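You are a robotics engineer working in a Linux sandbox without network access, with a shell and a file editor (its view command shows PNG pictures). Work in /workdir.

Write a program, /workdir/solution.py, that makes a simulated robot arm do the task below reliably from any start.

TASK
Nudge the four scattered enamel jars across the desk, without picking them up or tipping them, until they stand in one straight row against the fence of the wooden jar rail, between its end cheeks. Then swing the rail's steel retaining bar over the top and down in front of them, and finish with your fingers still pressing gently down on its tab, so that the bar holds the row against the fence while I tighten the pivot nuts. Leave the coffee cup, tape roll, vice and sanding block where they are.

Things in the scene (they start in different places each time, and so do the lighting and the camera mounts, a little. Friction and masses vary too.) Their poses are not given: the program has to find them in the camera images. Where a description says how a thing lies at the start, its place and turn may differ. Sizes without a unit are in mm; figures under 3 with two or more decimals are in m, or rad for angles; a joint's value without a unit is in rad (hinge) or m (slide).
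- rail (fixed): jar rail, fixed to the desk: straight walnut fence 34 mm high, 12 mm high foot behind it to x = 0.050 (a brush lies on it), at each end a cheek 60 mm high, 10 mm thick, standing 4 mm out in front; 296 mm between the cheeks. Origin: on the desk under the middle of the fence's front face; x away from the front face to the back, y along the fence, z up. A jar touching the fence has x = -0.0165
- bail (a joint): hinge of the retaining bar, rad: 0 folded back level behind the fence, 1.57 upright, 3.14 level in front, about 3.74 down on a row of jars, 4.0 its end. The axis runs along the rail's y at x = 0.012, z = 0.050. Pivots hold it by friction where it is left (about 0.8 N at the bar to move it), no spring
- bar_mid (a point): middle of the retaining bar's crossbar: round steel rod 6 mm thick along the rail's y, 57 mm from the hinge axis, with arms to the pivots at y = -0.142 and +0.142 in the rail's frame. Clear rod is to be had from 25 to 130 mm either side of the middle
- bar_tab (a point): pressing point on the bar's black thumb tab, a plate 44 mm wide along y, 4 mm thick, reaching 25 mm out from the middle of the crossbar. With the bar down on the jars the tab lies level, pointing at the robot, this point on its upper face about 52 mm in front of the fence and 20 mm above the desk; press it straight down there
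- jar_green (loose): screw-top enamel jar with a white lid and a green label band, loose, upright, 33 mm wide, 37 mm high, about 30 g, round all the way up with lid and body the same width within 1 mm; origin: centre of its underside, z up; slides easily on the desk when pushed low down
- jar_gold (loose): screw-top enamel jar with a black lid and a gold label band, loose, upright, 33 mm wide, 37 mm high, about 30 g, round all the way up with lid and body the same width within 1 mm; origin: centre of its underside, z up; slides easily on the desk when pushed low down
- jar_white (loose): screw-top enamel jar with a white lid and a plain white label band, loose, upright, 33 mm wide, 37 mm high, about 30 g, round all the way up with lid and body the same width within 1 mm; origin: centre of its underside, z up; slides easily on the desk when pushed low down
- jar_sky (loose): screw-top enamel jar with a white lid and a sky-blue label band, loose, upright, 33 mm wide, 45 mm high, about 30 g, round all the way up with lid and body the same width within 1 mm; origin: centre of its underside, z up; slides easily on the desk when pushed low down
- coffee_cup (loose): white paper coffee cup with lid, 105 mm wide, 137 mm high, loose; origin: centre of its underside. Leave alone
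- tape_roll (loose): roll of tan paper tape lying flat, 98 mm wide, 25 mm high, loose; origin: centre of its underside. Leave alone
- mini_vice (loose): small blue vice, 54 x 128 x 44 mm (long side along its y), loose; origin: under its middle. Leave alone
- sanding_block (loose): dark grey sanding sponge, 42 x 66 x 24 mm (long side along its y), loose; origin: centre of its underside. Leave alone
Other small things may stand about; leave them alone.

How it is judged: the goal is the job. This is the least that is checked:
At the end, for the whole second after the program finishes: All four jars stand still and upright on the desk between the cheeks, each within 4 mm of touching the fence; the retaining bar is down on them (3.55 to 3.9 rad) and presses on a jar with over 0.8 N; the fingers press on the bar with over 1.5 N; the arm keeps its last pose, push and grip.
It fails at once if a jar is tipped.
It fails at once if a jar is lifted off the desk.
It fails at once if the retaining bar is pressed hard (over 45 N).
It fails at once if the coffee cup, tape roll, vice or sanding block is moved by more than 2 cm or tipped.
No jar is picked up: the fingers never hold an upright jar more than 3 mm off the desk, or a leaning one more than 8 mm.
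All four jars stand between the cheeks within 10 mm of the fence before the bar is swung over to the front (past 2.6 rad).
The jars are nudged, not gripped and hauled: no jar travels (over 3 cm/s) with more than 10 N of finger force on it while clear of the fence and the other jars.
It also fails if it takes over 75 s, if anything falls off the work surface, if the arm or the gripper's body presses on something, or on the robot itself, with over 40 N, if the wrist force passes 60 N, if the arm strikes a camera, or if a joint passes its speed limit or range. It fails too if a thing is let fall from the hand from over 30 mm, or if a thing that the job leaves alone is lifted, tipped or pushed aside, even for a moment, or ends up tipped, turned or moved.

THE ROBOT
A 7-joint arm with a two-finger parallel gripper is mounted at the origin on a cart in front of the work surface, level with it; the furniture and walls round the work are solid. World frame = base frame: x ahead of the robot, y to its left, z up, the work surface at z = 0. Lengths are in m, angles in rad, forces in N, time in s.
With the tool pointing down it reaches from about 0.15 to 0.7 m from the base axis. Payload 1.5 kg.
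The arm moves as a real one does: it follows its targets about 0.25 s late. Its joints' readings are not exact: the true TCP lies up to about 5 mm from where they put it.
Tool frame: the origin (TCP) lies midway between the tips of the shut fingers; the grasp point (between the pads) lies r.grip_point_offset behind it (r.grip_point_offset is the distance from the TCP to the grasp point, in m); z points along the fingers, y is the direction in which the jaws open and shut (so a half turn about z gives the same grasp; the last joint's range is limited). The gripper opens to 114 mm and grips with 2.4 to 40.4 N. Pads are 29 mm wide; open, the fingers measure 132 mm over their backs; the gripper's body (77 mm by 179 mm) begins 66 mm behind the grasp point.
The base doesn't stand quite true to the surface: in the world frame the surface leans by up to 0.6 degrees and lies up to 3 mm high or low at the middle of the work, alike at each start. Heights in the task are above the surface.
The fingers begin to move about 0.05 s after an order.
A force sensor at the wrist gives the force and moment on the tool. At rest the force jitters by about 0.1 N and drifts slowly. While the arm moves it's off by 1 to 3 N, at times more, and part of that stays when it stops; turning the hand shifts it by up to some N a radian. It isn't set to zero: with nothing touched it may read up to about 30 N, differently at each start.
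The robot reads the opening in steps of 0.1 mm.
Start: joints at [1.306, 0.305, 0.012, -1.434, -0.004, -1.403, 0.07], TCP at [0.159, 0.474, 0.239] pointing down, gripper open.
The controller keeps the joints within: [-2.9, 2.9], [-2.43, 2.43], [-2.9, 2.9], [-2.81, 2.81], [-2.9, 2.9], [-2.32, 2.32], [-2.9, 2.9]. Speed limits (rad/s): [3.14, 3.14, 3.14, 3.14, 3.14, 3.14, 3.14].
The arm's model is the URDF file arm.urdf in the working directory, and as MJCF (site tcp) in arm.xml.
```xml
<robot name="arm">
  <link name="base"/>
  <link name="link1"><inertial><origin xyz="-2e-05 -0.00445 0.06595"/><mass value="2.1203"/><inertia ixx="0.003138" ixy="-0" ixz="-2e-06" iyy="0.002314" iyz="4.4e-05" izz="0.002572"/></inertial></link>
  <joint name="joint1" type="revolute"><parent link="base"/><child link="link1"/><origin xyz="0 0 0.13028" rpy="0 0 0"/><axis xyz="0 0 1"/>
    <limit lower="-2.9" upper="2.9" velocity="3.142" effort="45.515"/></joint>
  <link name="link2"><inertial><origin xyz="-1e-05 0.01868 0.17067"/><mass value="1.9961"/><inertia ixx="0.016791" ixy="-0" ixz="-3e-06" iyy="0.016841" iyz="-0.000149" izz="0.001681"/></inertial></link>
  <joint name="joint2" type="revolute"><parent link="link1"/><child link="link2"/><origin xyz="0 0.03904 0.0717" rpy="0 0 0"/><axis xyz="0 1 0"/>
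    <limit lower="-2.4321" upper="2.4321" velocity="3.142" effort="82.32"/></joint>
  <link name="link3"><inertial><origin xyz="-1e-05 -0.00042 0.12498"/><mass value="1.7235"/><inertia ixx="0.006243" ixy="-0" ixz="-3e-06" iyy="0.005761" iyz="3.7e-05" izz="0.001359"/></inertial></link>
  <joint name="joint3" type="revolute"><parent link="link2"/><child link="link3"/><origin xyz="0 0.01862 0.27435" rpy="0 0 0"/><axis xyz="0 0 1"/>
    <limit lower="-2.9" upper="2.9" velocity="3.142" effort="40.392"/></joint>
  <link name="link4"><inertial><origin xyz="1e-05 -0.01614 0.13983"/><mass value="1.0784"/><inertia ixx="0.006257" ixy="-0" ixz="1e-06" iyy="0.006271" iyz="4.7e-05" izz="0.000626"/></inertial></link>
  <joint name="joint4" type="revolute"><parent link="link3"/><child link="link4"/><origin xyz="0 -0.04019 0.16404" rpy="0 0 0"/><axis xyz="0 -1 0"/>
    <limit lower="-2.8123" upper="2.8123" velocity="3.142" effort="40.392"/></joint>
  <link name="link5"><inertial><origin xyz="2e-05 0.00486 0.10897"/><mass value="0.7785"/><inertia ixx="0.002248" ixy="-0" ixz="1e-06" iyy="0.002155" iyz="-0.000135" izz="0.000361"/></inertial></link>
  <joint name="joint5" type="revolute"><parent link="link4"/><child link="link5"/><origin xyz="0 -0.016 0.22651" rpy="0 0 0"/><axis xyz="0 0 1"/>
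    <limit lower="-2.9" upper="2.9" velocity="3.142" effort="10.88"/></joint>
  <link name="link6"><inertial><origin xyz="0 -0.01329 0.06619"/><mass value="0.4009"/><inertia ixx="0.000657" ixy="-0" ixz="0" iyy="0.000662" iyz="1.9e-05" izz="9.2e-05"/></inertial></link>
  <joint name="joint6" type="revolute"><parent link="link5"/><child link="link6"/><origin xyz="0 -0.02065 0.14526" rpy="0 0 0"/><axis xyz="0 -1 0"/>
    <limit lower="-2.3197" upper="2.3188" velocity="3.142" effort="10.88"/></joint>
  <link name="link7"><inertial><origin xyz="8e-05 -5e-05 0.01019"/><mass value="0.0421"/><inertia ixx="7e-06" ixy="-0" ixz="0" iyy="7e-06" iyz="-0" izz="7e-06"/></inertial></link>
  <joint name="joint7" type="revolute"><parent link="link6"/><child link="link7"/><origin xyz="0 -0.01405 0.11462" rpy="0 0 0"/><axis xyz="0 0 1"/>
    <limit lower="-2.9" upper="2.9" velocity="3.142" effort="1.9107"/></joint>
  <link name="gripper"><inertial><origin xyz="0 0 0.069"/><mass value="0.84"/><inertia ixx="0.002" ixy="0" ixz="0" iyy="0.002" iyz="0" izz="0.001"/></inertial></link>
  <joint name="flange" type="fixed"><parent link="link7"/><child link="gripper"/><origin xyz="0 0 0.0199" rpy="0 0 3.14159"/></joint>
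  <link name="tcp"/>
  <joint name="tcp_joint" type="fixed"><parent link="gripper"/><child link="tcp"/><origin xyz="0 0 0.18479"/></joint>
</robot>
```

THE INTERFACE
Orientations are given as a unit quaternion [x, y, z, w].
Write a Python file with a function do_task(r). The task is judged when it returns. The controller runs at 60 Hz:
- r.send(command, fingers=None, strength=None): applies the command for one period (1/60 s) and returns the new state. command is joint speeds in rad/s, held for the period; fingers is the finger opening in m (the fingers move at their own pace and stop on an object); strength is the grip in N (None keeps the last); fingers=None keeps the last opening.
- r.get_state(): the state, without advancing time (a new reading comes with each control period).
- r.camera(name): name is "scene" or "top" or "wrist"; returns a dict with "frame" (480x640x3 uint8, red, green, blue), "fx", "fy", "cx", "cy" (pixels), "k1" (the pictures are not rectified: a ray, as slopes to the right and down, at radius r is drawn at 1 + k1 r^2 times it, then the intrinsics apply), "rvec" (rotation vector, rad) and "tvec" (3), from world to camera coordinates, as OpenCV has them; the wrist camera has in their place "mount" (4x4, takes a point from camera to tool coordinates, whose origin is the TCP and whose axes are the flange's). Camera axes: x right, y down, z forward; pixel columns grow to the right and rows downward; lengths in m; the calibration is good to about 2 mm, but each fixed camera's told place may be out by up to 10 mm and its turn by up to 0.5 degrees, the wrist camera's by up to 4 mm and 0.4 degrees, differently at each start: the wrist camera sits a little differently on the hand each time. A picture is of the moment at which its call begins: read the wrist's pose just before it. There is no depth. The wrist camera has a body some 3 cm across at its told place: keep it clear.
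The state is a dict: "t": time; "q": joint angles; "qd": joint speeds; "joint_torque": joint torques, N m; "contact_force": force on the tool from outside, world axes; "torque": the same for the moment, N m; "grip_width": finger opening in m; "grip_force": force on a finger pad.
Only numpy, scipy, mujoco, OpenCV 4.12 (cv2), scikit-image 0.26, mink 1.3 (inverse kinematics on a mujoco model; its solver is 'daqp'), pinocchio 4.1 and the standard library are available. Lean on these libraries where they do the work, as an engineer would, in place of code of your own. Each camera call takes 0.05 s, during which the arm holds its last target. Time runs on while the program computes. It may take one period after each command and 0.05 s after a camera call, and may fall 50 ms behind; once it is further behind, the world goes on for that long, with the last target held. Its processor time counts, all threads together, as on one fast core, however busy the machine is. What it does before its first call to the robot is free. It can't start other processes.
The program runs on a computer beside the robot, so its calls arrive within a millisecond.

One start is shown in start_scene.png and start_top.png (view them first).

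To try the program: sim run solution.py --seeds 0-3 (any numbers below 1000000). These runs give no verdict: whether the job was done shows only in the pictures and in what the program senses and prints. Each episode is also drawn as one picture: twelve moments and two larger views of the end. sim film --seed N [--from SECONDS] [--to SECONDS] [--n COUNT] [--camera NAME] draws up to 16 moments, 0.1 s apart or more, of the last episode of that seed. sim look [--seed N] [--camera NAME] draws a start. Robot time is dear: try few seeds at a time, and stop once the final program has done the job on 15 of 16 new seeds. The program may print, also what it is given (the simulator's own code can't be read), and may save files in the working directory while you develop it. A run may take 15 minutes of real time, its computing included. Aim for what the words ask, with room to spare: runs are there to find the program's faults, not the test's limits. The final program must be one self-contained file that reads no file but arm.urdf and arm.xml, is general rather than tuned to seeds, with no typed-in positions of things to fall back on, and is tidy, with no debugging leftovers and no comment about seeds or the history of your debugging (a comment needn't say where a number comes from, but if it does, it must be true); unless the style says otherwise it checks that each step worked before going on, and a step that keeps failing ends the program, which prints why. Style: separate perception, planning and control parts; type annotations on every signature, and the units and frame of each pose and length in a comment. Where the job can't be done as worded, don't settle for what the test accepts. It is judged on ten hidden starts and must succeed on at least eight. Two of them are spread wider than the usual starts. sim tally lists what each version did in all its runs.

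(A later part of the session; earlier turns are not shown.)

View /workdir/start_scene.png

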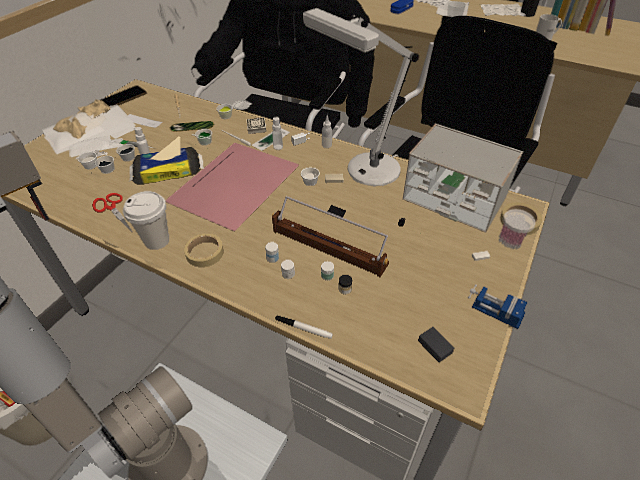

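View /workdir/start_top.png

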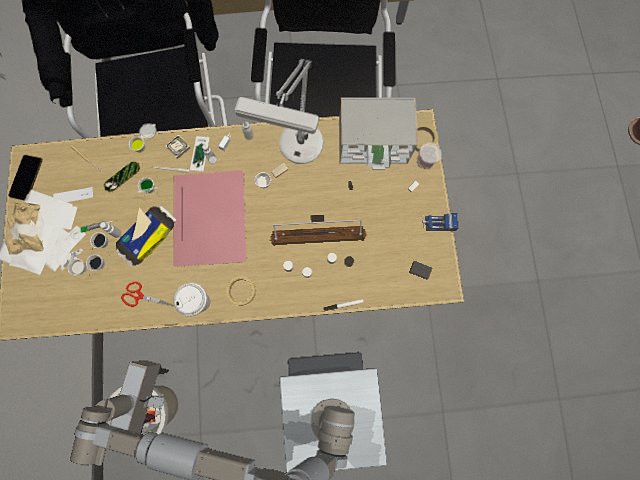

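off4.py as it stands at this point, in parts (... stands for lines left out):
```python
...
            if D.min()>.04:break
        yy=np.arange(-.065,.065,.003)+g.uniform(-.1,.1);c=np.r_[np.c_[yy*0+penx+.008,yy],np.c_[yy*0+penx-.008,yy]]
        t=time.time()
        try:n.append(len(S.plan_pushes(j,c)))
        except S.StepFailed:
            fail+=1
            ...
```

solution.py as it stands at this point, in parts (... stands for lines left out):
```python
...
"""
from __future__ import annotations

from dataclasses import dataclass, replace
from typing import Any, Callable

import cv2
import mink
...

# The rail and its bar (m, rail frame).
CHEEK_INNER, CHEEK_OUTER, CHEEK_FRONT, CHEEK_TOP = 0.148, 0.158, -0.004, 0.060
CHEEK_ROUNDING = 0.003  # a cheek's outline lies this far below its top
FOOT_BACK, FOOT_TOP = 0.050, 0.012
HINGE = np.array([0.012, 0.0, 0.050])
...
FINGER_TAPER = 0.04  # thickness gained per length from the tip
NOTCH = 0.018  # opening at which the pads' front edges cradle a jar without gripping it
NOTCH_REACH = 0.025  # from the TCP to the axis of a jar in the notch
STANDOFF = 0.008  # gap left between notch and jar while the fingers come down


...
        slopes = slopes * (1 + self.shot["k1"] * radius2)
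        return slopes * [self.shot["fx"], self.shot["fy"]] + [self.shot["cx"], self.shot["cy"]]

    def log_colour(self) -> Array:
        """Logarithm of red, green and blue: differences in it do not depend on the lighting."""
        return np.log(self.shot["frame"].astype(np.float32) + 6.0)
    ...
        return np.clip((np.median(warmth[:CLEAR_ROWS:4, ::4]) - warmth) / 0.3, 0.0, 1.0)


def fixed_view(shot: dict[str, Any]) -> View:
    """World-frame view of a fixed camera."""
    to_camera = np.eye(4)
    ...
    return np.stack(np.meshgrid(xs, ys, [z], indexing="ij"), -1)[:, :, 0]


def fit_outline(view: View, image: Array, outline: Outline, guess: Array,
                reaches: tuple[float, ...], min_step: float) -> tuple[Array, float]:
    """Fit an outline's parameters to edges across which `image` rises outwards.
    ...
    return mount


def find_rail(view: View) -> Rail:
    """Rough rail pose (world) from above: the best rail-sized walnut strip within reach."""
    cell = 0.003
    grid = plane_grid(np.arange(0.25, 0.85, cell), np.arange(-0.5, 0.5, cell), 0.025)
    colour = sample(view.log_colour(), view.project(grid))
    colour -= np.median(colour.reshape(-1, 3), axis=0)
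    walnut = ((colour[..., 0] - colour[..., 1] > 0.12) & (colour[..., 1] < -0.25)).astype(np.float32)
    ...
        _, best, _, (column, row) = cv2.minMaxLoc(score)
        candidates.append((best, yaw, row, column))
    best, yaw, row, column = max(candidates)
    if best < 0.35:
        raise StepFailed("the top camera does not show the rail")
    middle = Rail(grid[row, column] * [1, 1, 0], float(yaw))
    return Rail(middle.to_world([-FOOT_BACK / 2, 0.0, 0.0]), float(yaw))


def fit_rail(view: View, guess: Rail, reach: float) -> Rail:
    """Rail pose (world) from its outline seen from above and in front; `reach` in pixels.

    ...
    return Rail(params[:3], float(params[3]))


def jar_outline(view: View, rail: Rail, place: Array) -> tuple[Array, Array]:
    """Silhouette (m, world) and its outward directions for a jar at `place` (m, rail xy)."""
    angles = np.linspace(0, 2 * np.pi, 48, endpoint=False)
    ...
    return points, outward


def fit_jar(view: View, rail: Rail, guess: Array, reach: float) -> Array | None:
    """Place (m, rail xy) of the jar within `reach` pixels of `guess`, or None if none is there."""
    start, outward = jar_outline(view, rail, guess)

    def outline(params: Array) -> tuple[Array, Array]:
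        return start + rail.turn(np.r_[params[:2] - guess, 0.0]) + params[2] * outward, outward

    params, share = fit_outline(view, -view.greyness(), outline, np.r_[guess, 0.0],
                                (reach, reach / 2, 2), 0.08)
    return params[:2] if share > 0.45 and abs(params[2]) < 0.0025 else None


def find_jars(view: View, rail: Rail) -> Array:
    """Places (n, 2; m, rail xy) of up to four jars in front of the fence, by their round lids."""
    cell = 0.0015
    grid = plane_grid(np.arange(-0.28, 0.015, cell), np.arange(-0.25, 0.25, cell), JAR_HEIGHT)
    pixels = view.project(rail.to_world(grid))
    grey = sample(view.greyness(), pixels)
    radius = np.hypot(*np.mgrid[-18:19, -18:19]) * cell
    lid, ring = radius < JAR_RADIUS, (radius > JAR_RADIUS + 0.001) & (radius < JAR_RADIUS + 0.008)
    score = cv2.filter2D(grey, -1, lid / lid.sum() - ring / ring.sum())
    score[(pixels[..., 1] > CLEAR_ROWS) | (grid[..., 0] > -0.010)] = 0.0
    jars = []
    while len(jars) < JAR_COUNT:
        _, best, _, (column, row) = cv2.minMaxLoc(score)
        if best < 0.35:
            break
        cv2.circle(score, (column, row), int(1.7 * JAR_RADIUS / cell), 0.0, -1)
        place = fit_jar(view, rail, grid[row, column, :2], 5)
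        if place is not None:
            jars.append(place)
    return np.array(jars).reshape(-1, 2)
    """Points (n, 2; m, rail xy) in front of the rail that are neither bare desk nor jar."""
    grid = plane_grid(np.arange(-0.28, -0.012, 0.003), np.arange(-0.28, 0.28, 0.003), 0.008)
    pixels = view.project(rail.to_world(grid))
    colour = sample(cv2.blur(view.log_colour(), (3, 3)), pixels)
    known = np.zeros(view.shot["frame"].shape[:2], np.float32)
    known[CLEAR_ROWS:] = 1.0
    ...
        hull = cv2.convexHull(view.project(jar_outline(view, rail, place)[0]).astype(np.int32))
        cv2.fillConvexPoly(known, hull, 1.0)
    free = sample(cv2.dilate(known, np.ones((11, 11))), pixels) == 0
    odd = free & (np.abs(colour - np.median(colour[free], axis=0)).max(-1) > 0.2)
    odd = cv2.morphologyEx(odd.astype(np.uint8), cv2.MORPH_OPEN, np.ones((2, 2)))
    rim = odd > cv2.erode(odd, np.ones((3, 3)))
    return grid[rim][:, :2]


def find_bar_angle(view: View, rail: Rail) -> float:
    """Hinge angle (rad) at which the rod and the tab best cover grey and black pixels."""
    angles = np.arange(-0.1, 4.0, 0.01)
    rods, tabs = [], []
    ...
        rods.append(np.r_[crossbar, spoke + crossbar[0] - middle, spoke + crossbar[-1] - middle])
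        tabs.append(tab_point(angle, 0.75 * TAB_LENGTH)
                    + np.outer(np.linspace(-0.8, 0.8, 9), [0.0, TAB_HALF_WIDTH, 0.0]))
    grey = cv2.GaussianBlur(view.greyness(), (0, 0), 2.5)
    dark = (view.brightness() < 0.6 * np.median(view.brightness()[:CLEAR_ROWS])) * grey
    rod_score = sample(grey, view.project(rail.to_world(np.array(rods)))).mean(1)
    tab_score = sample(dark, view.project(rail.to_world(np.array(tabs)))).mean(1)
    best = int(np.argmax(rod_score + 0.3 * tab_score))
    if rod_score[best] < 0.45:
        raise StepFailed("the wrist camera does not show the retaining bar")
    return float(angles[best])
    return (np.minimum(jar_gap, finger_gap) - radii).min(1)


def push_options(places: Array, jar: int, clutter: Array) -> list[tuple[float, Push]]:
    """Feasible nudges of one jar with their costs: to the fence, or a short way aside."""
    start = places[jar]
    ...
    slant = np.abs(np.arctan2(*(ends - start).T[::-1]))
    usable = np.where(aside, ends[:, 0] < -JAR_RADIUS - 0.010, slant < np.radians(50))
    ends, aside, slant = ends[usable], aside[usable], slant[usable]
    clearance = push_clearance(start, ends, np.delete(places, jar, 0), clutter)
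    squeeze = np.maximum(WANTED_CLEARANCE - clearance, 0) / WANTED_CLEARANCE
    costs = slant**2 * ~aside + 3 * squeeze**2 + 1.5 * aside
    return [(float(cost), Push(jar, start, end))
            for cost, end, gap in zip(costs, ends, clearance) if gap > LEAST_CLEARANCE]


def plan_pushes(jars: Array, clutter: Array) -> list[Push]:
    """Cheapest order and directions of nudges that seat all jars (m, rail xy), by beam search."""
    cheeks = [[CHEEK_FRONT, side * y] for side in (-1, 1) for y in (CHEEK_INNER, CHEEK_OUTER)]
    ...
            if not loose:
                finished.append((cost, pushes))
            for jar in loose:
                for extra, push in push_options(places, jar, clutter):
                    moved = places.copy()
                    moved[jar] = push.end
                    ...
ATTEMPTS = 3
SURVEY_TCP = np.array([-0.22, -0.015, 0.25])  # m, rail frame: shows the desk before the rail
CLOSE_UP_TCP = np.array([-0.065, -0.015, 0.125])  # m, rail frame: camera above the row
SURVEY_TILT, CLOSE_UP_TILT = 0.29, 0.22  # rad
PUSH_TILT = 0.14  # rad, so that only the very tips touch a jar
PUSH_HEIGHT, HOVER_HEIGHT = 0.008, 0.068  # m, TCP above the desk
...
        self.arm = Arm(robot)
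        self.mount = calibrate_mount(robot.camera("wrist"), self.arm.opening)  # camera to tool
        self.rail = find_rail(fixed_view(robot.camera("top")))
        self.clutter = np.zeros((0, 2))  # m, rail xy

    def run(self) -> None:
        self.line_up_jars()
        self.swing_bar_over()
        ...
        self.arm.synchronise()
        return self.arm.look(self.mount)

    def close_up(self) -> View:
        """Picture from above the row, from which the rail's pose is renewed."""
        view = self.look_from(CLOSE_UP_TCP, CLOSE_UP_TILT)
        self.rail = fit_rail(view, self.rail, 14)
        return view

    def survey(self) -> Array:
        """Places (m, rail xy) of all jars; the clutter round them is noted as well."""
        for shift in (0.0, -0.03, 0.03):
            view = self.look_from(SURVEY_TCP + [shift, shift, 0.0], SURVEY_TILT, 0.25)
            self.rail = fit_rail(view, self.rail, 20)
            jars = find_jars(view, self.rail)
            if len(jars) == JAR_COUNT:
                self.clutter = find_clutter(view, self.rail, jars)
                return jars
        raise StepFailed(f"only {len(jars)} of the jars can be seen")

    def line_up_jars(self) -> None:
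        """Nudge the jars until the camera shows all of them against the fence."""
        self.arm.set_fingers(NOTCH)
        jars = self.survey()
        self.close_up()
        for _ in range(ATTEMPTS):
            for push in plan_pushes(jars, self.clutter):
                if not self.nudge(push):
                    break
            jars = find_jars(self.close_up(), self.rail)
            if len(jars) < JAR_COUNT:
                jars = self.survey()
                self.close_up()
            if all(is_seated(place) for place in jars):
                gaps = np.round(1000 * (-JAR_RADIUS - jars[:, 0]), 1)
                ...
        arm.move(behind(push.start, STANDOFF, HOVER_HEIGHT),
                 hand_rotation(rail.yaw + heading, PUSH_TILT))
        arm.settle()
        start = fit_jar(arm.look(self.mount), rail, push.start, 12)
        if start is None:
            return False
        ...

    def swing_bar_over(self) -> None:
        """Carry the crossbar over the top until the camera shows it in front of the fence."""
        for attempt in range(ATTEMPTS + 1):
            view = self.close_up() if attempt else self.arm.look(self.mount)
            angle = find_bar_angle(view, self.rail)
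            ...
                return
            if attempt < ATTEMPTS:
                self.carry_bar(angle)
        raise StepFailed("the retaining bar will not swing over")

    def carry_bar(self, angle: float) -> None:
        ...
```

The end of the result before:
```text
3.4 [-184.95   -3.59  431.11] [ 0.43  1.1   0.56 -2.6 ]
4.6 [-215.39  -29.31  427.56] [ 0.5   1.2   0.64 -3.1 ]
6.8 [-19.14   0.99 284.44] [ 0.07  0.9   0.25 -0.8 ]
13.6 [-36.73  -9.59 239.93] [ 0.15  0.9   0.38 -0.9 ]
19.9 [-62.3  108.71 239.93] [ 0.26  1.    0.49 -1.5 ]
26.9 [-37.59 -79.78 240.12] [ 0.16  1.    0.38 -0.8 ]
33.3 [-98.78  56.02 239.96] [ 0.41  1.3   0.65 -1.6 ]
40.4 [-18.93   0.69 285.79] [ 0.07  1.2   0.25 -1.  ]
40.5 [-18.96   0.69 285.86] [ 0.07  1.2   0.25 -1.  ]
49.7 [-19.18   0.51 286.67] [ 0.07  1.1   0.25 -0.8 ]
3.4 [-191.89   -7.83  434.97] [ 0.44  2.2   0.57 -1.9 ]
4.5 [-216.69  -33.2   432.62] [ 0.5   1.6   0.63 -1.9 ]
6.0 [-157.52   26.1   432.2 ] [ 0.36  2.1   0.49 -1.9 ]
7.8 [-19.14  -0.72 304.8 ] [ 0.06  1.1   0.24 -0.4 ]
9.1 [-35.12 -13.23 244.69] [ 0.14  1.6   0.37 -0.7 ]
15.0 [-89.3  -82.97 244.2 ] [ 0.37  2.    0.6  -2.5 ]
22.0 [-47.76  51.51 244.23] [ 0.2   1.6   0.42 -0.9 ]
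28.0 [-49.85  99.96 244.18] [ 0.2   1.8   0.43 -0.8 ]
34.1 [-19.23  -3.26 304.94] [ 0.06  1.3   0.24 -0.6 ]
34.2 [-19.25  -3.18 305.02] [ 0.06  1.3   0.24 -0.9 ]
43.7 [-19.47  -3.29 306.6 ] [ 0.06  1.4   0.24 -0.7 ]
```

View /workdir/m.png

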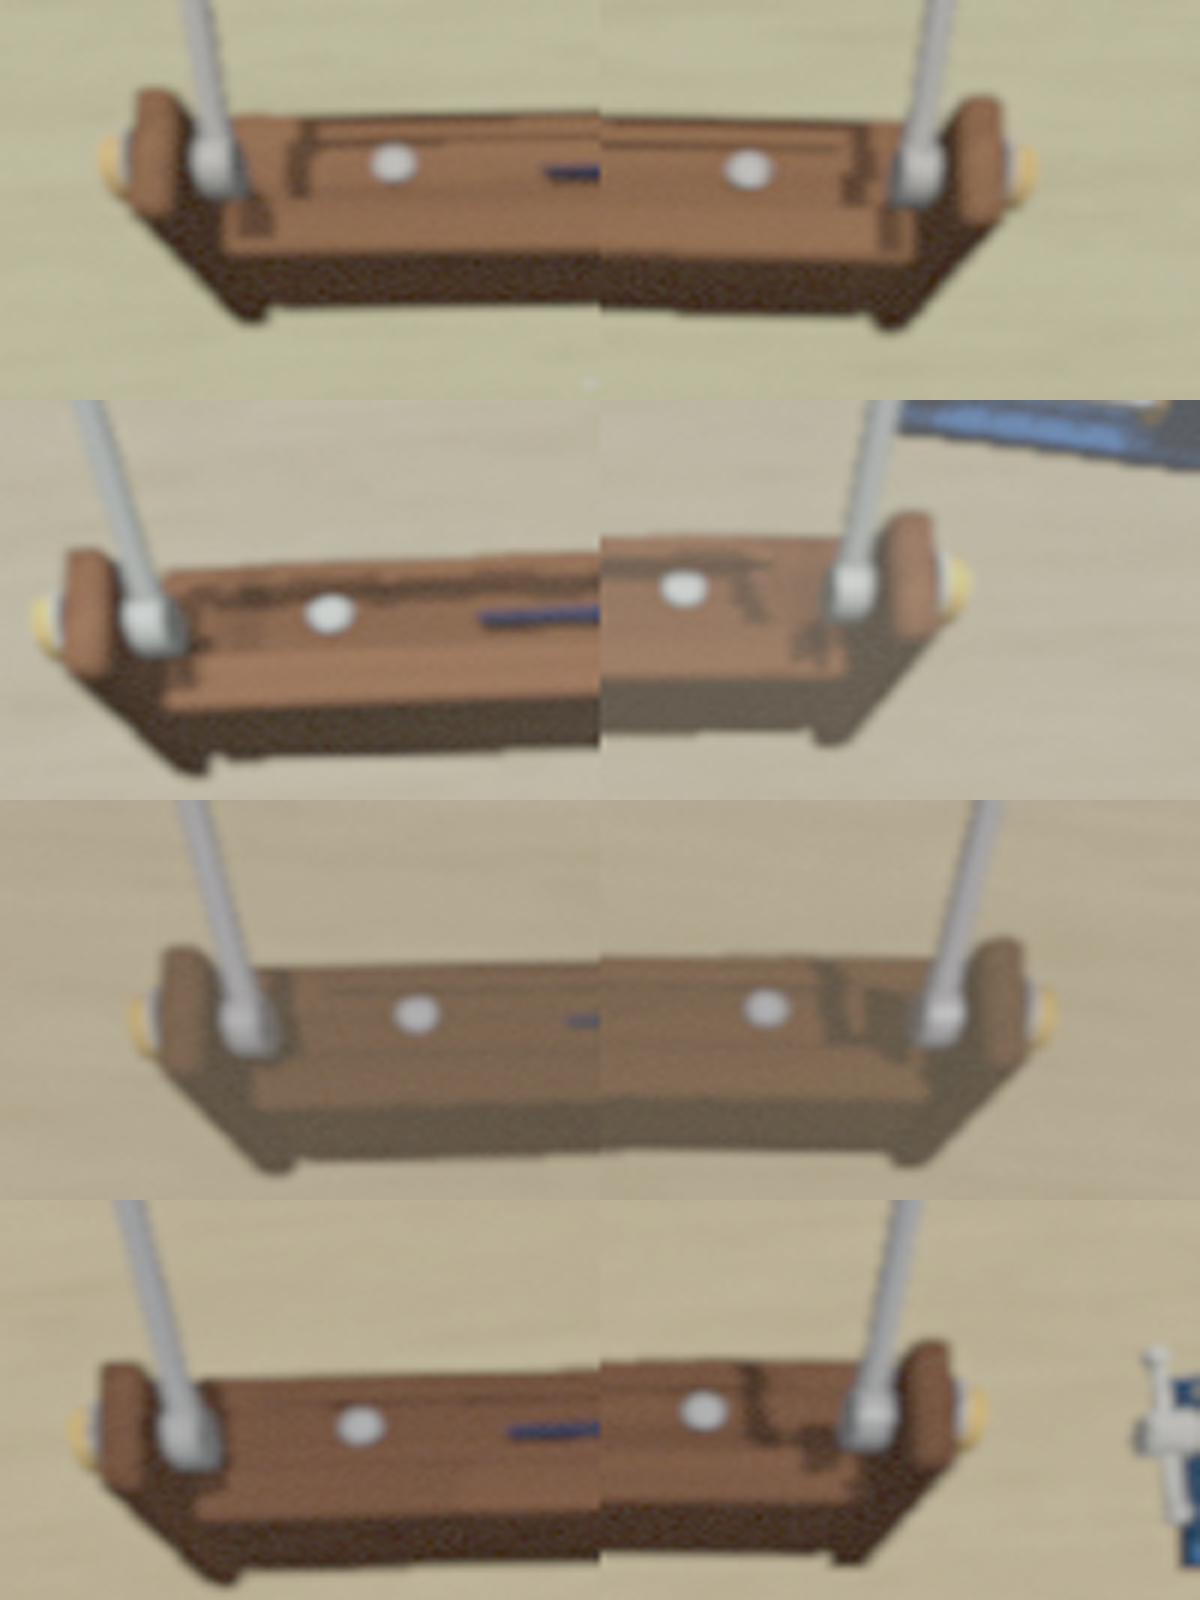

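```bash
cd /workdir; python -c "
import pickle,cv2,numpy as np
a=pickle.load(open('data/r_005_1628.pkl','rb'))['views'];b=pickle.load(open('data/r_007_1124.pkl','rb'))['views'];c=pickle.load(open('data/r_006_0199.pkl','rb'))['views']
I=[v[1]['frame'][:400,:,::-1] for v in (a[0],c[1],b[0],b[4],b[5],b[8],b[10],b[7])]
cv2.imwrite('m.png',np.vstack([np.hstack(I[k:k+2]) for k in(0,2,4,6)]))"
```

View /workdir/m.png

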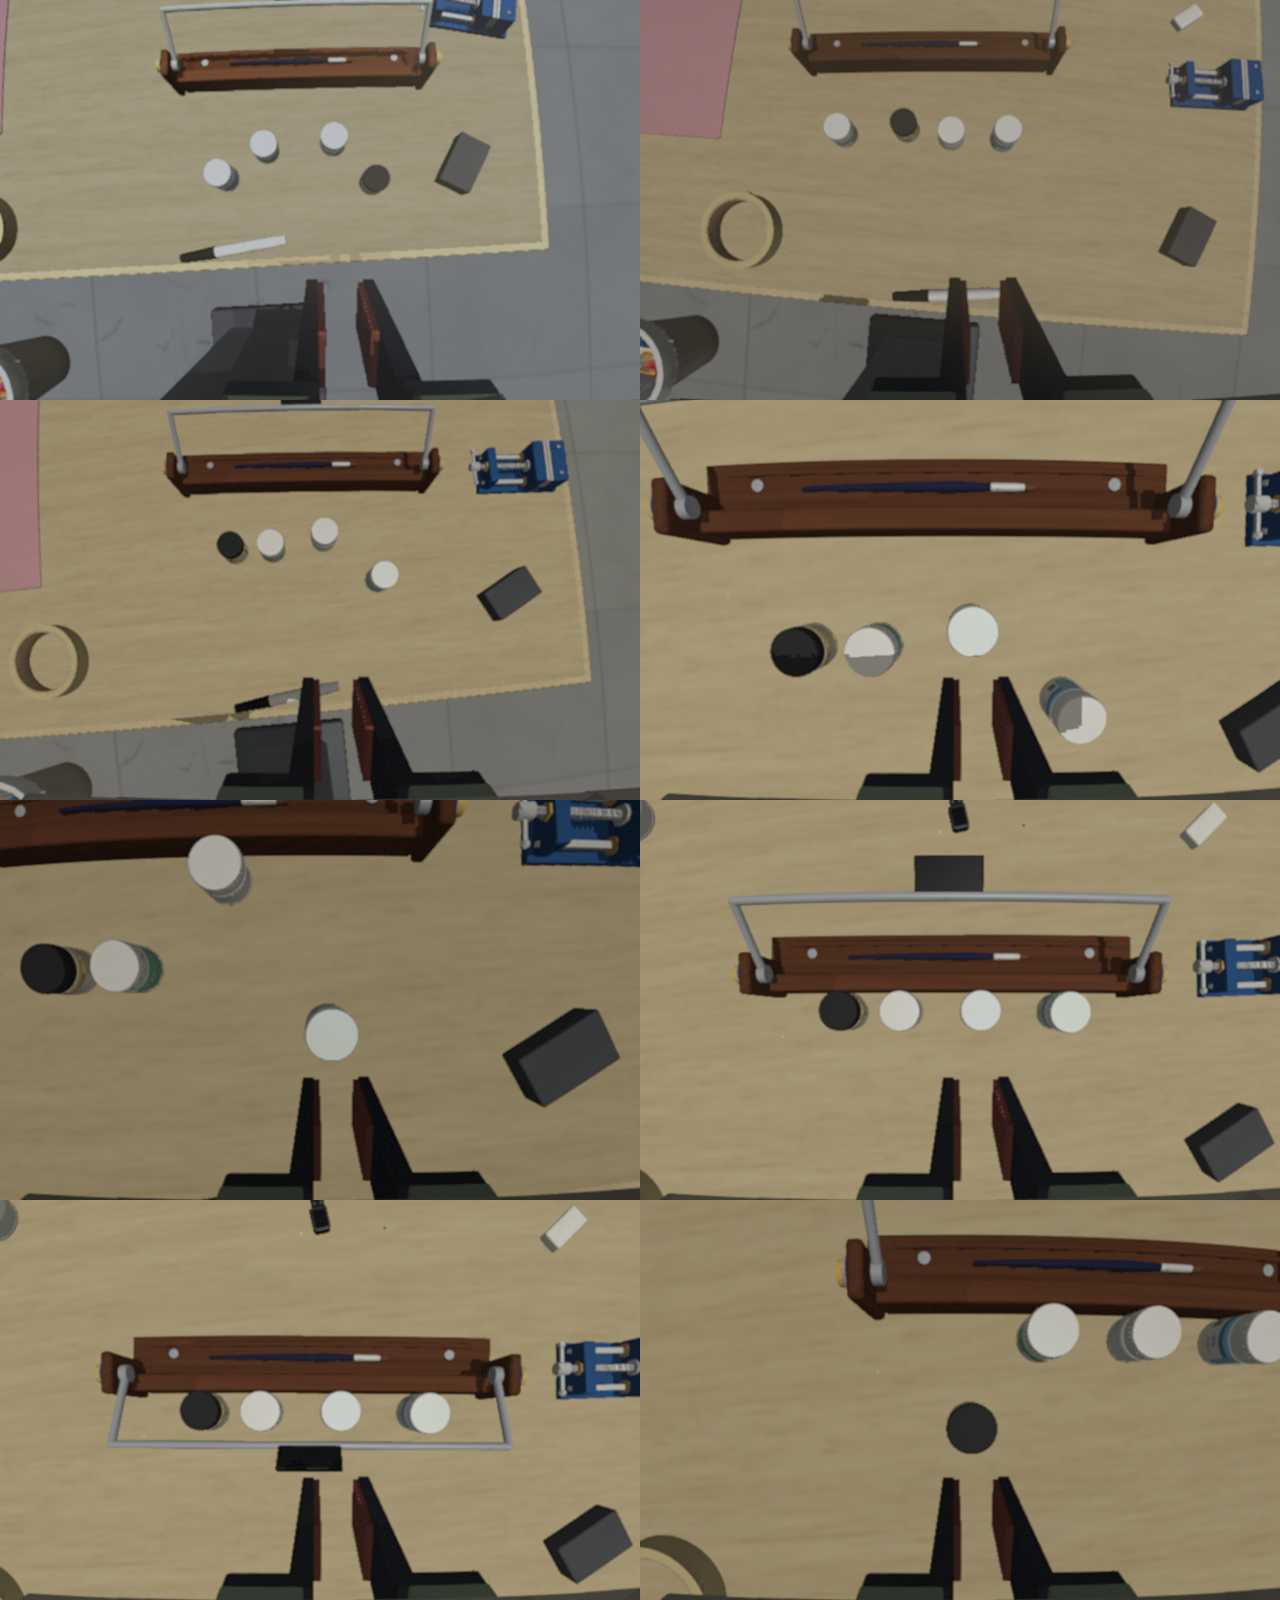

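```bash
cd /workdir; python - <<'E'
s=open('solution.py').read()
def rep(a,b):
    global s
    assert s.count(a)==1,(a,s.count(a)); s=s.replace(a,b)
def between(a,b,new):
    global s
    i=s.index(a);j=s.index(b,i);s=s[:i]+new+s[j:]
rep("from dataclasses import dataclass, replace\n","from dataclasses import dataclass\nfrom functools import cached_property\n")
rep("CHEEK_ROUNDING = 0.003  # a cheek's outline lies this far below its top","ROUNDING = 0.003  # the rail's edges are rounded: its outline lies about this far below its tops")
rep("STANDOFF = 0.008","BODY_HALF_LENGTH = 0.0895  # of the gripper's body, along the jaws' travel\nSTANDOFF = 0.008")
between("    def log_colour(self)","def fixed_view",'''    @cached_property
    def log_colour(self) -> Array:
        """Logarithm of red, green and blue: differences in it depend little on the lighting."""
        return np.log(self.shot["frame"].astype(np.float32) + 6.0)

    @cached_property
    def brightness(self) -> Array:
        """The green channel, 0 to 1."""
        return self.shot["frame"][..., 1].astype(np.float32) / 255.0

    @cached_property
    def colour_against_desk(self) -> Array:
        """Log colour less that of the desk, which fills most of the middle of a wrist picture."""
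        middle = self.log_colour[:CLEAR_ROWS:4, 120:520:4]
        return self.log_colour - np.median(middle.reshape(-1, 3), axis=0)

    @cached_property
    def blackness(self) -> Array:
        """1 on things much darker than the desk, 0 on the desk and on the reddish walnut."""
        red, green, _ = cv2.split(self.colour_against_desk)
        redness = cv2.GaussianBlur(red - green, (0, 0), 0.8)
        return np.clip((0.85 - np.exp(green)) / 0.35, 0, 1) * np.clip((0.16 - redness) / 0.1, 0, 1)

    @cached_property
    def not_wood(self) -> Array:
        """0 on the yellow desk and the walnut, 1 on white, black, steel, green and blue things."""
        red, _, blue = cv2.split(self.colour_against_desk)
        return np.maximum(np.clip((blue - red) / 0.3, 0, 1), self.blackness)


''')
between("def fit_outline(","def find_rail",'''def shift_grid(x: float, y: float, z: float, step: float) -> Array:
    """All shifts (n, 3; m) on a grid that reaches x, y and z (m) either way."""
    axes = [step * np.arange(-round(size / step), round(size / step) + 1) for size in (x, y, z)]
    return np.stack(np.meshgrid(*axes), -1).reshape(-1, 3)


def best_shift(view: View, image: Array, points: Array, probes: Array,
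               shifts: Array) -> tuple[float, Array]:
    """Score and shift (m) at which `image` rises most evenly across an outline.

    `probes` (m) lead from the outline's points to just outside it.
    """
    outside, inside = (sample(image, view.project(points + side * probes + shifts[:, None]))
                       for side in (1, -1))
    scores = np.minimum(outside - inside, 0.5).mean(1)
    return float(scores.max()), shifts[scores.argmax()]


def fit_outline(view: View, image: Array, outline: Outline, guess: Array,
                min_rise: float) -> tuple[Array, float]:
    """Refine an outline's parameters on nearby edges where `image` rises by `min_rise` per pixel.

    Returns the parameters and the share of the outline that lies on such an edge.
    """
    params, share = np.array(guess, float), 0.0
    for reach in (4, 3, 2):  # pixels searched either side of the outline
        points, outward = outline(params)
        pixels = view.project(points)
        normals = view.project(points + 1e-4 * outward) - pixels
        normals /= np.linalg.norm(normals, axis=1, keepdims=True)
        steps = np.arange(-reach - 2, reach + 2.01, 0.25)
        profiles = sample(image, pixels[:, None] + steps[:, None] * normals[:, None])
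        rise = 4 * gaussian_filter1d(profiles, 3.0, axis=1, order=1)[:, 8:-8]
        found = rise.max(1) > min_rise
        if found.sum() < 2 * len(params):
            return params, 0.0
        edges = pixels + steps[8:-8][rise.argmax(1), None] * normals

        def misses(trial: Array) -> Array:
            return ((view.project(outline(trial)[0]) - edges) * normals).sum(1)[found]

        params = least_squares(misses, params, loss="soft_l1", f_scale=0.3, x_scale=1e-3,
                               max_nfev=15).x
        share = float((np.abs(misses(params)) < 1.2).sum() / len(points))
    return params, share


def calibrate_mount(shot: dict[str, Any], opening: float) -> Array:
    """Camera-to-tool transform (4x4, m), shifted so that the open fingertips lie where seen."""
    back = opening / 2 + TIP_THICKNESS
    tips = [([TIP_HALF_WIDTH, side * (back - inset), 0.0], [1.0, 0.0, 0.0])
            for side in (-1, 1) for inset in np.linspace(0.0015, 0.0045, 6)]
    backs = [([TIP_HALF_WIDTH, side * (back + FINGER_TAPER * up), -up], [0.0, side, 0.0])
             for side in (-1, 1) for up in np.linspace(0.005, 0.020, 8)]
    points, outward = np.array(tips + backs).transpose(1, 0, 2)
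    view = View(shot, np.array(shot["mount"], float))
    _, guess = best_shift(view, view.log_colour[..., 1].copy(), points, 0.0008 * outward,
                          shift_grid(0.008, 0.008, 0.008, 0.001))

    def outline(shift: Array) -> tuple[Array, Array]:
        return points + shift, outward

    shift, share = fit_outline(view, view.brightness, outline, guess, 0.01)
    if share < 0.6:
        raise StepFailed("the wrist camera does not show the fingertips where they should be")
    mount = view.pose.copy()
    mount[:3, 3] -= shift
    return mount


''')
rep("sample(view.log_colour(), view.project(grid))","sample(view.log_colour, view.project(grid))")
between("def fit_rail(","def jar_outline",'''def fit_rail(view: View, guess: Rail, reach: float) -> Rail | None:
    """Rail pose (world) within `reach` (m) of `guess`, from its outline; None if it is not there.

    The rail's known length fixes its distance from the camera, and so the desk's height.
    """
    ys = np.linspace(-0.135, 0.135, 20)
    front = [([0.0, y, ROUNDING / 2], [-1.0, 0.0, 0.0]) for y in ys]
    back = [([FOOT_BACK, y, FOOT_TOP - ROUNDING], [1.0, 0.0, 0.0]) for y in ys]
    beside_nuts = np.r_[np.linspace(0.0, 0.003, 4), np.linspace(0.019, 0.024, 10)]
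    ends = [([x, side * CHEEK_OUTER, CHEEK_TOP - ROUNDING], [0.0, side, 0.0])
            for side in (-1, 1) for x in beside_nuts]
    points, outward = np.array(front + back + ends).transpose(1, 0, 2)

    def outline(params: Array) -> tuple[Array, Array]:
        """Parameters: origin (m), yaw (rad), and how far (m) the long edges appear set in."""
        rail = Rail(params[:3], params[3])
        return rail.to_world(points - params[4] * outward * [1, 0, 0]), rail.turn(outward)

    image, starts = view.log_colour[..., 1].copy(), []
    for yaw in guess.yaw + np.arange(-2 * reach, 2.01 * reach, 0.012):
        world, directions = outline(np.r_[guess.origin, yaw, 0.0])
        score, shift = best_shift(view, image, world, 0.003 * directions,
                                  shift_grid(reach, reach, 0.0, 0.002))
        starts.append((score, *(guess.origin + shift), yaw, 0.0))
    params, share = fit_outline(view, view.brightness, outline, np.array(max(starts)[1:]), 0.015)
    if share < 0.65 or abs(params[2]) > 0.015 or abs(params[4]) > 0.003:
        return None
    return Rail(params[:3], float(params[3]))


''')
between("def fit_jar(","def find_jars",'''def fit_jar(view: View, rail: Rail, guess: Array, reach: float) -> Array | None:
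    """Place (m, rail xy) of the jar within `reach` (m) of `guess`, or None if none is there."""
    points, outward = jar_outline(view, rail, guess)
    _, shift = best_shift(view, -view.not_wood, points, 0.0025 * outward,
                          shift_grid(reach, reach, 0.0, 0.001))

    def outline(params: Array) -> tuple[Array, Array]:
        """Parameters: shift in world xy and change of radius (m)."""
        return points + np.r_[params[:2], 0.0] + params[2] * outward, outward

    params, share = fit_outline(view, -view.not_wood, outline, shift, 0.06)
    if share < 0.55 or abs(params[2]) > 0.0035:
        return None
    return rail.to_rail(rail.to_world(np.r_[guess, 0.0]) + np.r_[params[:2], 0.0])[:2]


''')
rep("grey = sample(view.greyness(), pixels)\n","")
rep("        radius = np.hypot(*np.mgrid","    radius = np.hypot(*np.mgrid")
rep("cv2.filter2D(grey, -1,","cv2.filter2D(sample(view.not_wood, pixels), -1,")
rep("        if best < 0.35:\n            break","        if best < 0.25:\n            break")
rep("grid[row, column, :2], 5)\n        if place is not None:","grid[row, column, :2], 0.004)\n        if place is not None and all(np.linalg.norm(place - jar) > JAR_RADIUS for jar in jars):")
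between("    colour = sample(cv2.blur(view.log_colour()","    known = ",'''    colour = sample(cv2.blur(view.shot["frame"], (3, 3)), pixels)
    contrast = np.log((colour + 6.0) / (cv2.medianBlur(colour, 51) + 6.0))
''')
rep("odd = free & (np.abs(colour - np.median(colour[free], axis=0)).max(-1) > 0.2)","odd = free & (np.abs(contrast).max(-1) > 0.13)")
between("    grey = cv2.GaussianBlur(view.greyness()","    best = int(",'''    steel = cv2.GaussianBlur(view.not_wood, (0, 0), 2.5)
    rod_score = sample(steel, view.project(rail.to_world(np.array(rods)))).mean(1)
    tab_score = sample(view.blackness, view.project(rail.to_world(np.array(tabs)))).mean(1)
''')
rep("rod_score[best] < 0.45","rod_score[best] < 0.3")
# planner
between("def push_options(","    clearance = push_clearance",'''def push_options(places: Array, jar: int, clutter: Array, bar_x: float) -> list[tuple[float, Push]]:
    """Feasible nudges of one jar with their costs: to the fence, or a short way aside.

    The gripper's body stays in front of the raised crossbar, which is at `bar_x` (m, rail frame).
    """
    start = places[jar]
    slots = np.r_[np.linspace(-ROW_HALF_LENGTH, ROW_HALF_LENGTH, 38),
                  np.clip(start[1], -ROW_HALF_LENGTH, ROW_HALF_LENGTH)]
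    headings = np.radians([-90, -75, -60, -45, 45, 60, 75, 90])
    steps = np.c_[np.cos(headings), np.sin(headings)]
    ends = np.r_[np.c_[np.full(len(slots), -JAR_RADIUS), slots],
                 start + 0.035 * steps, start + 0.07 * steps]
    aside = np.arange(len(ends)) >= len(slots)
    slant = np.abs(np.arctan2(ends[:, 1] - start[1], ends[:, 0] - start[0]))
    usable = np.where(aside, ends[:, 0] < -JAR_RADIUS - 0.010, slant < np.radians(50))
    usable &= ends[:, 0] + BODY_HALF_LENGTH * np.sin(slant) < bar_x - 0.010
    ends, aside, slant = ends[usable], aside[usable], slant[usable]
''')
rep("def plan_pushes(jars: Array, clutter: Array)","def plan_pushes(jars: Array, clutter: Array, bar_x: float)")
rep("push_options(places, jar, clutter):","push_options(places, jar, clutter, bar_x):")
rep("costs = slant**2 * ~aside + 3 * squeeze**2 + 1.5 * aside","costs = np.where(aside, 1.5 + 0.3 * slant, slant**2) + 3 * squeeze**2")
# task
between("    def close_up(self)","    def line_up_jars",'''    def close_up(self) -> View:
        """Picture from above the row, from which the rail's pose and the bar's angle are renewed."""
        for shift in RETRY_SHIFTS:
            view = self.look_from(CLOSE_UP_TCP + shift / 2, CLOSE_UP_TILT)
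            rail = fit_rail(view, self.rail, 0.009)
            angle = None if rail is None else find_bar_angle(view, rail)
            if angle is not None:
                self.rail, self.bar_angle = rail, angle
                return view
        raise StepFailed("the wrist camera does not show the rail and its bar")

    def survey(self) -> Array:
        """Places (m, rail xy) of all jars; the clutter round them is noted as well."""
        for shift in RETRY_SHIFTS:
            view = self.look_from(SURVEY_TCP + shift, SURVEY_TILT, 0.25)
            rail = fit_rail(view, self.rail, 0.027)
            jars = [] if rail is None else find_jars(view, rail)
            if len(jars) == JAR_COUNT:
                self.rail, self.clutter = rail, find_clutter(view, rail, jars)
                return jars
        raise StepFailed("the wrist camera does not show the rail and all four jars")

''')
rep("def find_bar_angle(view: View, rail: Rail) -> float:\n    \"\"\"Hinge angle (rad) at which the rod and the tab best cover grey and black pixels.","def find_bar_angle(view: View, rail: Rail) -> float | None:\n    \"\"\"Hinge angle (rad) at which rod and tab best cover steel and black; None if at none.")
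between("    if rod_score[best] < 0.3","\n\n# -----",'    return float(angles[best]) if rod_score[best] > 0.3 else None\n')
rep("SURVEY_TILT, CLOSE_UP_TILT =","RETRY_SHIFTS = np.array([[0.0, 0.0, 0.0], [0.03, 0.04, 0.0], [-0.02, -0.04, 0.0]])  # m, rail frame\nSURVEY_TILT, CLOSE_UP_TILT =")
rep("        self.clutter = np.zeros((0, 2))  # m, rail xy\n","        self.clutter = np.zeros((0, 2))  # m, rail xy\n        self.bar_angle = float(\"nan\")  # rad, until the first close-up\n")
rep("plan_pushes(jars, self.clutter):","plan_pushes(jars, self.clutter, crossbar_point(self.bar_angle)[0]):")
rep("push.start, 12)","push.start, 0.010)")
between("        for attempt in range(ATTEMPTS + 1):","        raise StepFailed(\"the retaining bar will",'''        for _ in range(ATTEMPTS):
            before = self.bar_angle
            self.carry_bar(before)
            self.close_up()
            print(f"Bar swung from {before:.2f} to {self.bar_angle:.2f} rad.")
            if self.bar_angle > RELEASE_ANGLE - 0.35:
                return
''')
open('solution.py','w').write(s)
E
sed -i 's/S.plan_pushes(j,c)/S.plan_pushes(j,c,.05)/' off4.py; python off4.py
cat > off7.py <<'E'
import pickle,sys,glob,time,numpy as np,cv2,solution as S
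np.set_printoptions(precision=1,suppress=True,linewidth=200)
of=S.fit_outline;F=[]
def fo(*a):
    r=of(*a);F.append('%.2f/%.1f'%(r[1],r[0][-1]*1000));return r
S.fit_outline=fo
ims=[]
for f in sorted(glob.glob(sys.argv[1])):
    d=pickle.load(open(f,'rb'));print(f)
    for i,(t,sh,pose,o,yaw) in enumerate(d['views']):
        v=S.View(sh,pose);r=S.Rail(o,yaw);F.clear();cam=r.to_rail(pose[:3,3]);t0=time.time()
        if cam[2]>.27:
            r=S.fit_rail(v,r,.027 if cam[2]>.35 else .009)
            if r is None: print('  NORAIL',F);continue
            j=S.find_jars(v,r)
            print('  %4.1f'%t,'S' if cam[2]>.35 else 'C',r.origin*1000,'%.4f'%r.yaw,S.find_bar_angle(v,r) if cam[2]<.35 else '',(j[np.argsort(j[:,1])]*1000).ravel(),*F,'%.2fs'%(time.time()-t0))
            if i==0:
                c=S.find_clutter(v,r,j);im=sh['frame'][:300,:,::-1].copy()
                for p in v.project(r.to_world(np.c_[c,np.full(len(c),.008)])):cv2.circle(im,(int(p[0]+.5),int(p[1]+.5)),0,(0,0,255))
                ims.append(np.hstack([im,cv2.cvtColor((v.not_wood[:300]*255).astype('u1'),8)]))
        else:
            j=S.find_jars(v,r);tip=r.to_rail(pose[:3,3]+pose[:3,2]*.2)[:2];k=np.linalg.norm(j-tip,axis=1).argmin();F.clear()
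            print('  %4.1f H'%t,S.fit_jar(v,r,j[k]+[.005,-.005],.01)*1000,*F)
cv2.imwrite('m.png',np.vstack(ims))
E
python off7.py 'data/r_*'
```

View /workdir/m.png

```text
usual fail 0 [  0   0   0   0 150] 0.19476580619812012
[[-127.0, -124.0], [-174.0, -45.0], [-150.0, 6.0], [-113.0, 106.0]]
[[-153.0, -60.0], [-167.0, -10.0], [-102.0, 47.0], [-150.0, 82.0]]
wide fail 2 [ 0  0  0  0 77 64  7] 0.18671488761901855
[[-173.0, -55.0], [-44.0, -140.0], [-41.0, -88.0], [-160.0, 33.0]]
[[-120.0, -87.0], [-174.0, -107.0], [-160.0, 71.0], [-123.0, -146.0]]
[[-180.0, -47.0], [-121.0, 60.0], [-123.0, -25.0], [-97.0, -144.0]]
free fail 29 [  0   0   0   0 101  17   3] 0.22650384902954102
data/r_003_1593.pkl
   3.4 S [ 557.3 -158.3   -0.7] -0.1065  [ -65.3  -95.8  -64.5  -25.1 -123.8   38.   -90.2   93.1] 0.99/0.5 1.00/-1.7 0.98/-1.3 0.98/-1.4 1.00/-0.5 0.14s
   4.6 S [ 557.6 -158.    -1.2] -0.1090  [ -64.9  -95.9  -64.7  -25.4 -124.1   37.3  -90.8   92.7] 0.94/0.5 1.00/-1.9 0.98/-1.4 0.98/-1.6 1.00/-0.4 0.12s
   6.8 C [ 556.9 -159.3    1.2] -0.1070 0.8699999999999996 [-66.  -93.7 -63.7 -24.7] 1.00/0.4 0.79/-1.7 0.58/-1.2 0.19/18.7 0.08s
  13.6 H [-63.5 -24.9] 0.94/-0.9
  19.9 H [-88.9  92.6] 0.98/-0.9
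  26.9 H [-66.7 -94.6] 0.96/0.0
  33.3 H [-122.4   38. ] 0.81/-1.2
  40.4 C [ 556.9 -159.3    1. ] -0.1071 0.8699999999999996 [-16.5 -94.5 -16.2 -22.4 -16.3  52.4 -16.3  93.8] 0.96/0.5 0.98/-0.6 0.94/-1.3 0.79/-1.5 0.92/-0.5 0.07s
  40.5 C [ 556.9 -159.2    1. ] -0.1071 0.8799999999999996 [-16.5 -94.5 -16.3 -22.4 -16.3  52.3 -16.3  93.7] 0.96/0.5 0.98/-0.6 0.96/-1.3 0.79/-1.5 0.92/-0.5 0.07s
  49.7 C [ 556.9 -159.3    0.9] -0.1074 2.7499999999999987 [-16.6 -94.5 -16.3 -22.4 -16.4  52.3 -16.3  93.8] 0.96/0.5 0.98/-0.6 0.96/-1.3 0.79/-1.5 0.92/-0.5 0.06s
data/r_004_0375.pkl
   3.1 S [616.8 -38.5  -1.2] -0.0270  [-101.1  -98.8 -124.9  -37.7  -59.9   42.1  -86.9   86. ] 0.91/0.5 1.00/-1.0 1.00/-2.1 0.94/-1.5 1.00/-0.4 0.10s
data/r_005_1628.pkl
   3.5 S [ 566.2 -162.9   -0.6] -0.0291  [-124.8  -87.8  -73.5  -39.8  -80.6   44.4 -114.    98.4] 0.91/0.4 1.00/-1.9 1.00/-1.3 1.00/-1.5 0.96/-0.1 0.10s
   4.6 S [ 566.5 -162.9   -0.8] -0.0285  [-125.1  -87.9  -73.5  -39.6  -80.7   44.4 -114.    98.7] 0.91/0.4 1.00/-2.0 0.98/-1.4 0.96/-1.6 0.96/0.0 0.11s
data/r_006_0199.pkl
   3.2 S [648.2 -19.8  -0.3] 0.0929  [-88.6 -93.4 -88.  -26.6 -78.   30.1 -83.1 109.6] 1.00/0.4 0.92/-2.0 1.00/-1.4 0.96/-1.7 1.00/-0.0 0.11s
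   4.3 S [648.1 -19.6   0.1] 0.0932  [-88.4 -93.1 -88.1 -26.6 -78.3  29.6 -83.4 109.4] 0.99/0.1 1.00/-2.1 1.00/-1.4 0.94/-1.8 1.00/-0.0 0.12s
   5.6 S [648.  -19.9  -0.3] 0.0923  [-88.9 -93.8 -88.  -26.7 -77.6  30.5 -83.  109.7] 1.00/0.4 0.88/-2.0 1.00/-1.2 0.96/-1.4 1.00/-0.0 0.11s
data/r_007_1124.pkl
   3.4 S [ 627.2 -111.7   -0.9] -0.0749  [-116.7  -95.   -63.1  -25.   -76.2   40.7  -77.8   88.7] 1.00/0.6 0.98/-2.0 0.98/-1.5 1.00/-0.4 0.98/-1.4 0.11s
   4.5 S [ 627.3 -111.6   -1.1] -0.0752  [-116.4  -94.6  -63.4  -24.9  -76.6   40.7  -77.9   88.7] 1.00/0.3 0.98/-2.3 1.00/-0.4 1.00/-1.6 0.96/-1.6 0.11s
   6.0 S [ 627.  -112.2   -0.9] -0.0740  [-117.5  -94.9  -63.   -24.6  -76.    41.   -77.6   89.3] 1.00/0.8 0.98/-1.6 1.00/-1.0 1.00/-1.3 0.98/-0.1 0.11s
   7.8 C [ 626.5 -112.5    0.3] -0.0765 0.6999999999999996 [-62.5 -24.4] 1.00/0.5 0.90/-1.4 0.06s
   9.1 H [-61.7 -24.7] 1.00/-0.9
  15.0 H [-117.1  -93.6] 1.00/0.1
  22.0 H [-74.6  40.3] 0.98/-0.9
  28.0 H [-75.1  89.2] 1.00/-1.2
  34.1 C [ 626.4 -112.4    0.5] -0.0751 0.6899999999999996 [-17.1 -94.4 -16.1 -23.8 -16.3  40.7 -16.4  89.2] 0.96/0.5 0.96/-0.5 0.88/-1.2 0.81/-1.8 0.92/0.0 0.07s
  34.2 C [ 626.3 -112.4    0.4] -0.0765 0.6899999999999996 [-16.8 -94.4 -15.9 -23.8 -16.3  40.7 -16.4  89.3] 0.94/0.6 0.96/-0.5 0.88/-1.2 0.79/-1.8 0.92/0.0 0.08s
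  43.7 C [ 626.6 -112.5    0.2] -0.0758 2.7499999999999987 [-17.1 -94.4 -16.2 -23.8 -16.5  40.7 -16.5  89.3] 0.93/0.5 0.96/-0.5 0.85/-1.1 0.79/-1.8 0.92/0.1 0.07s
```

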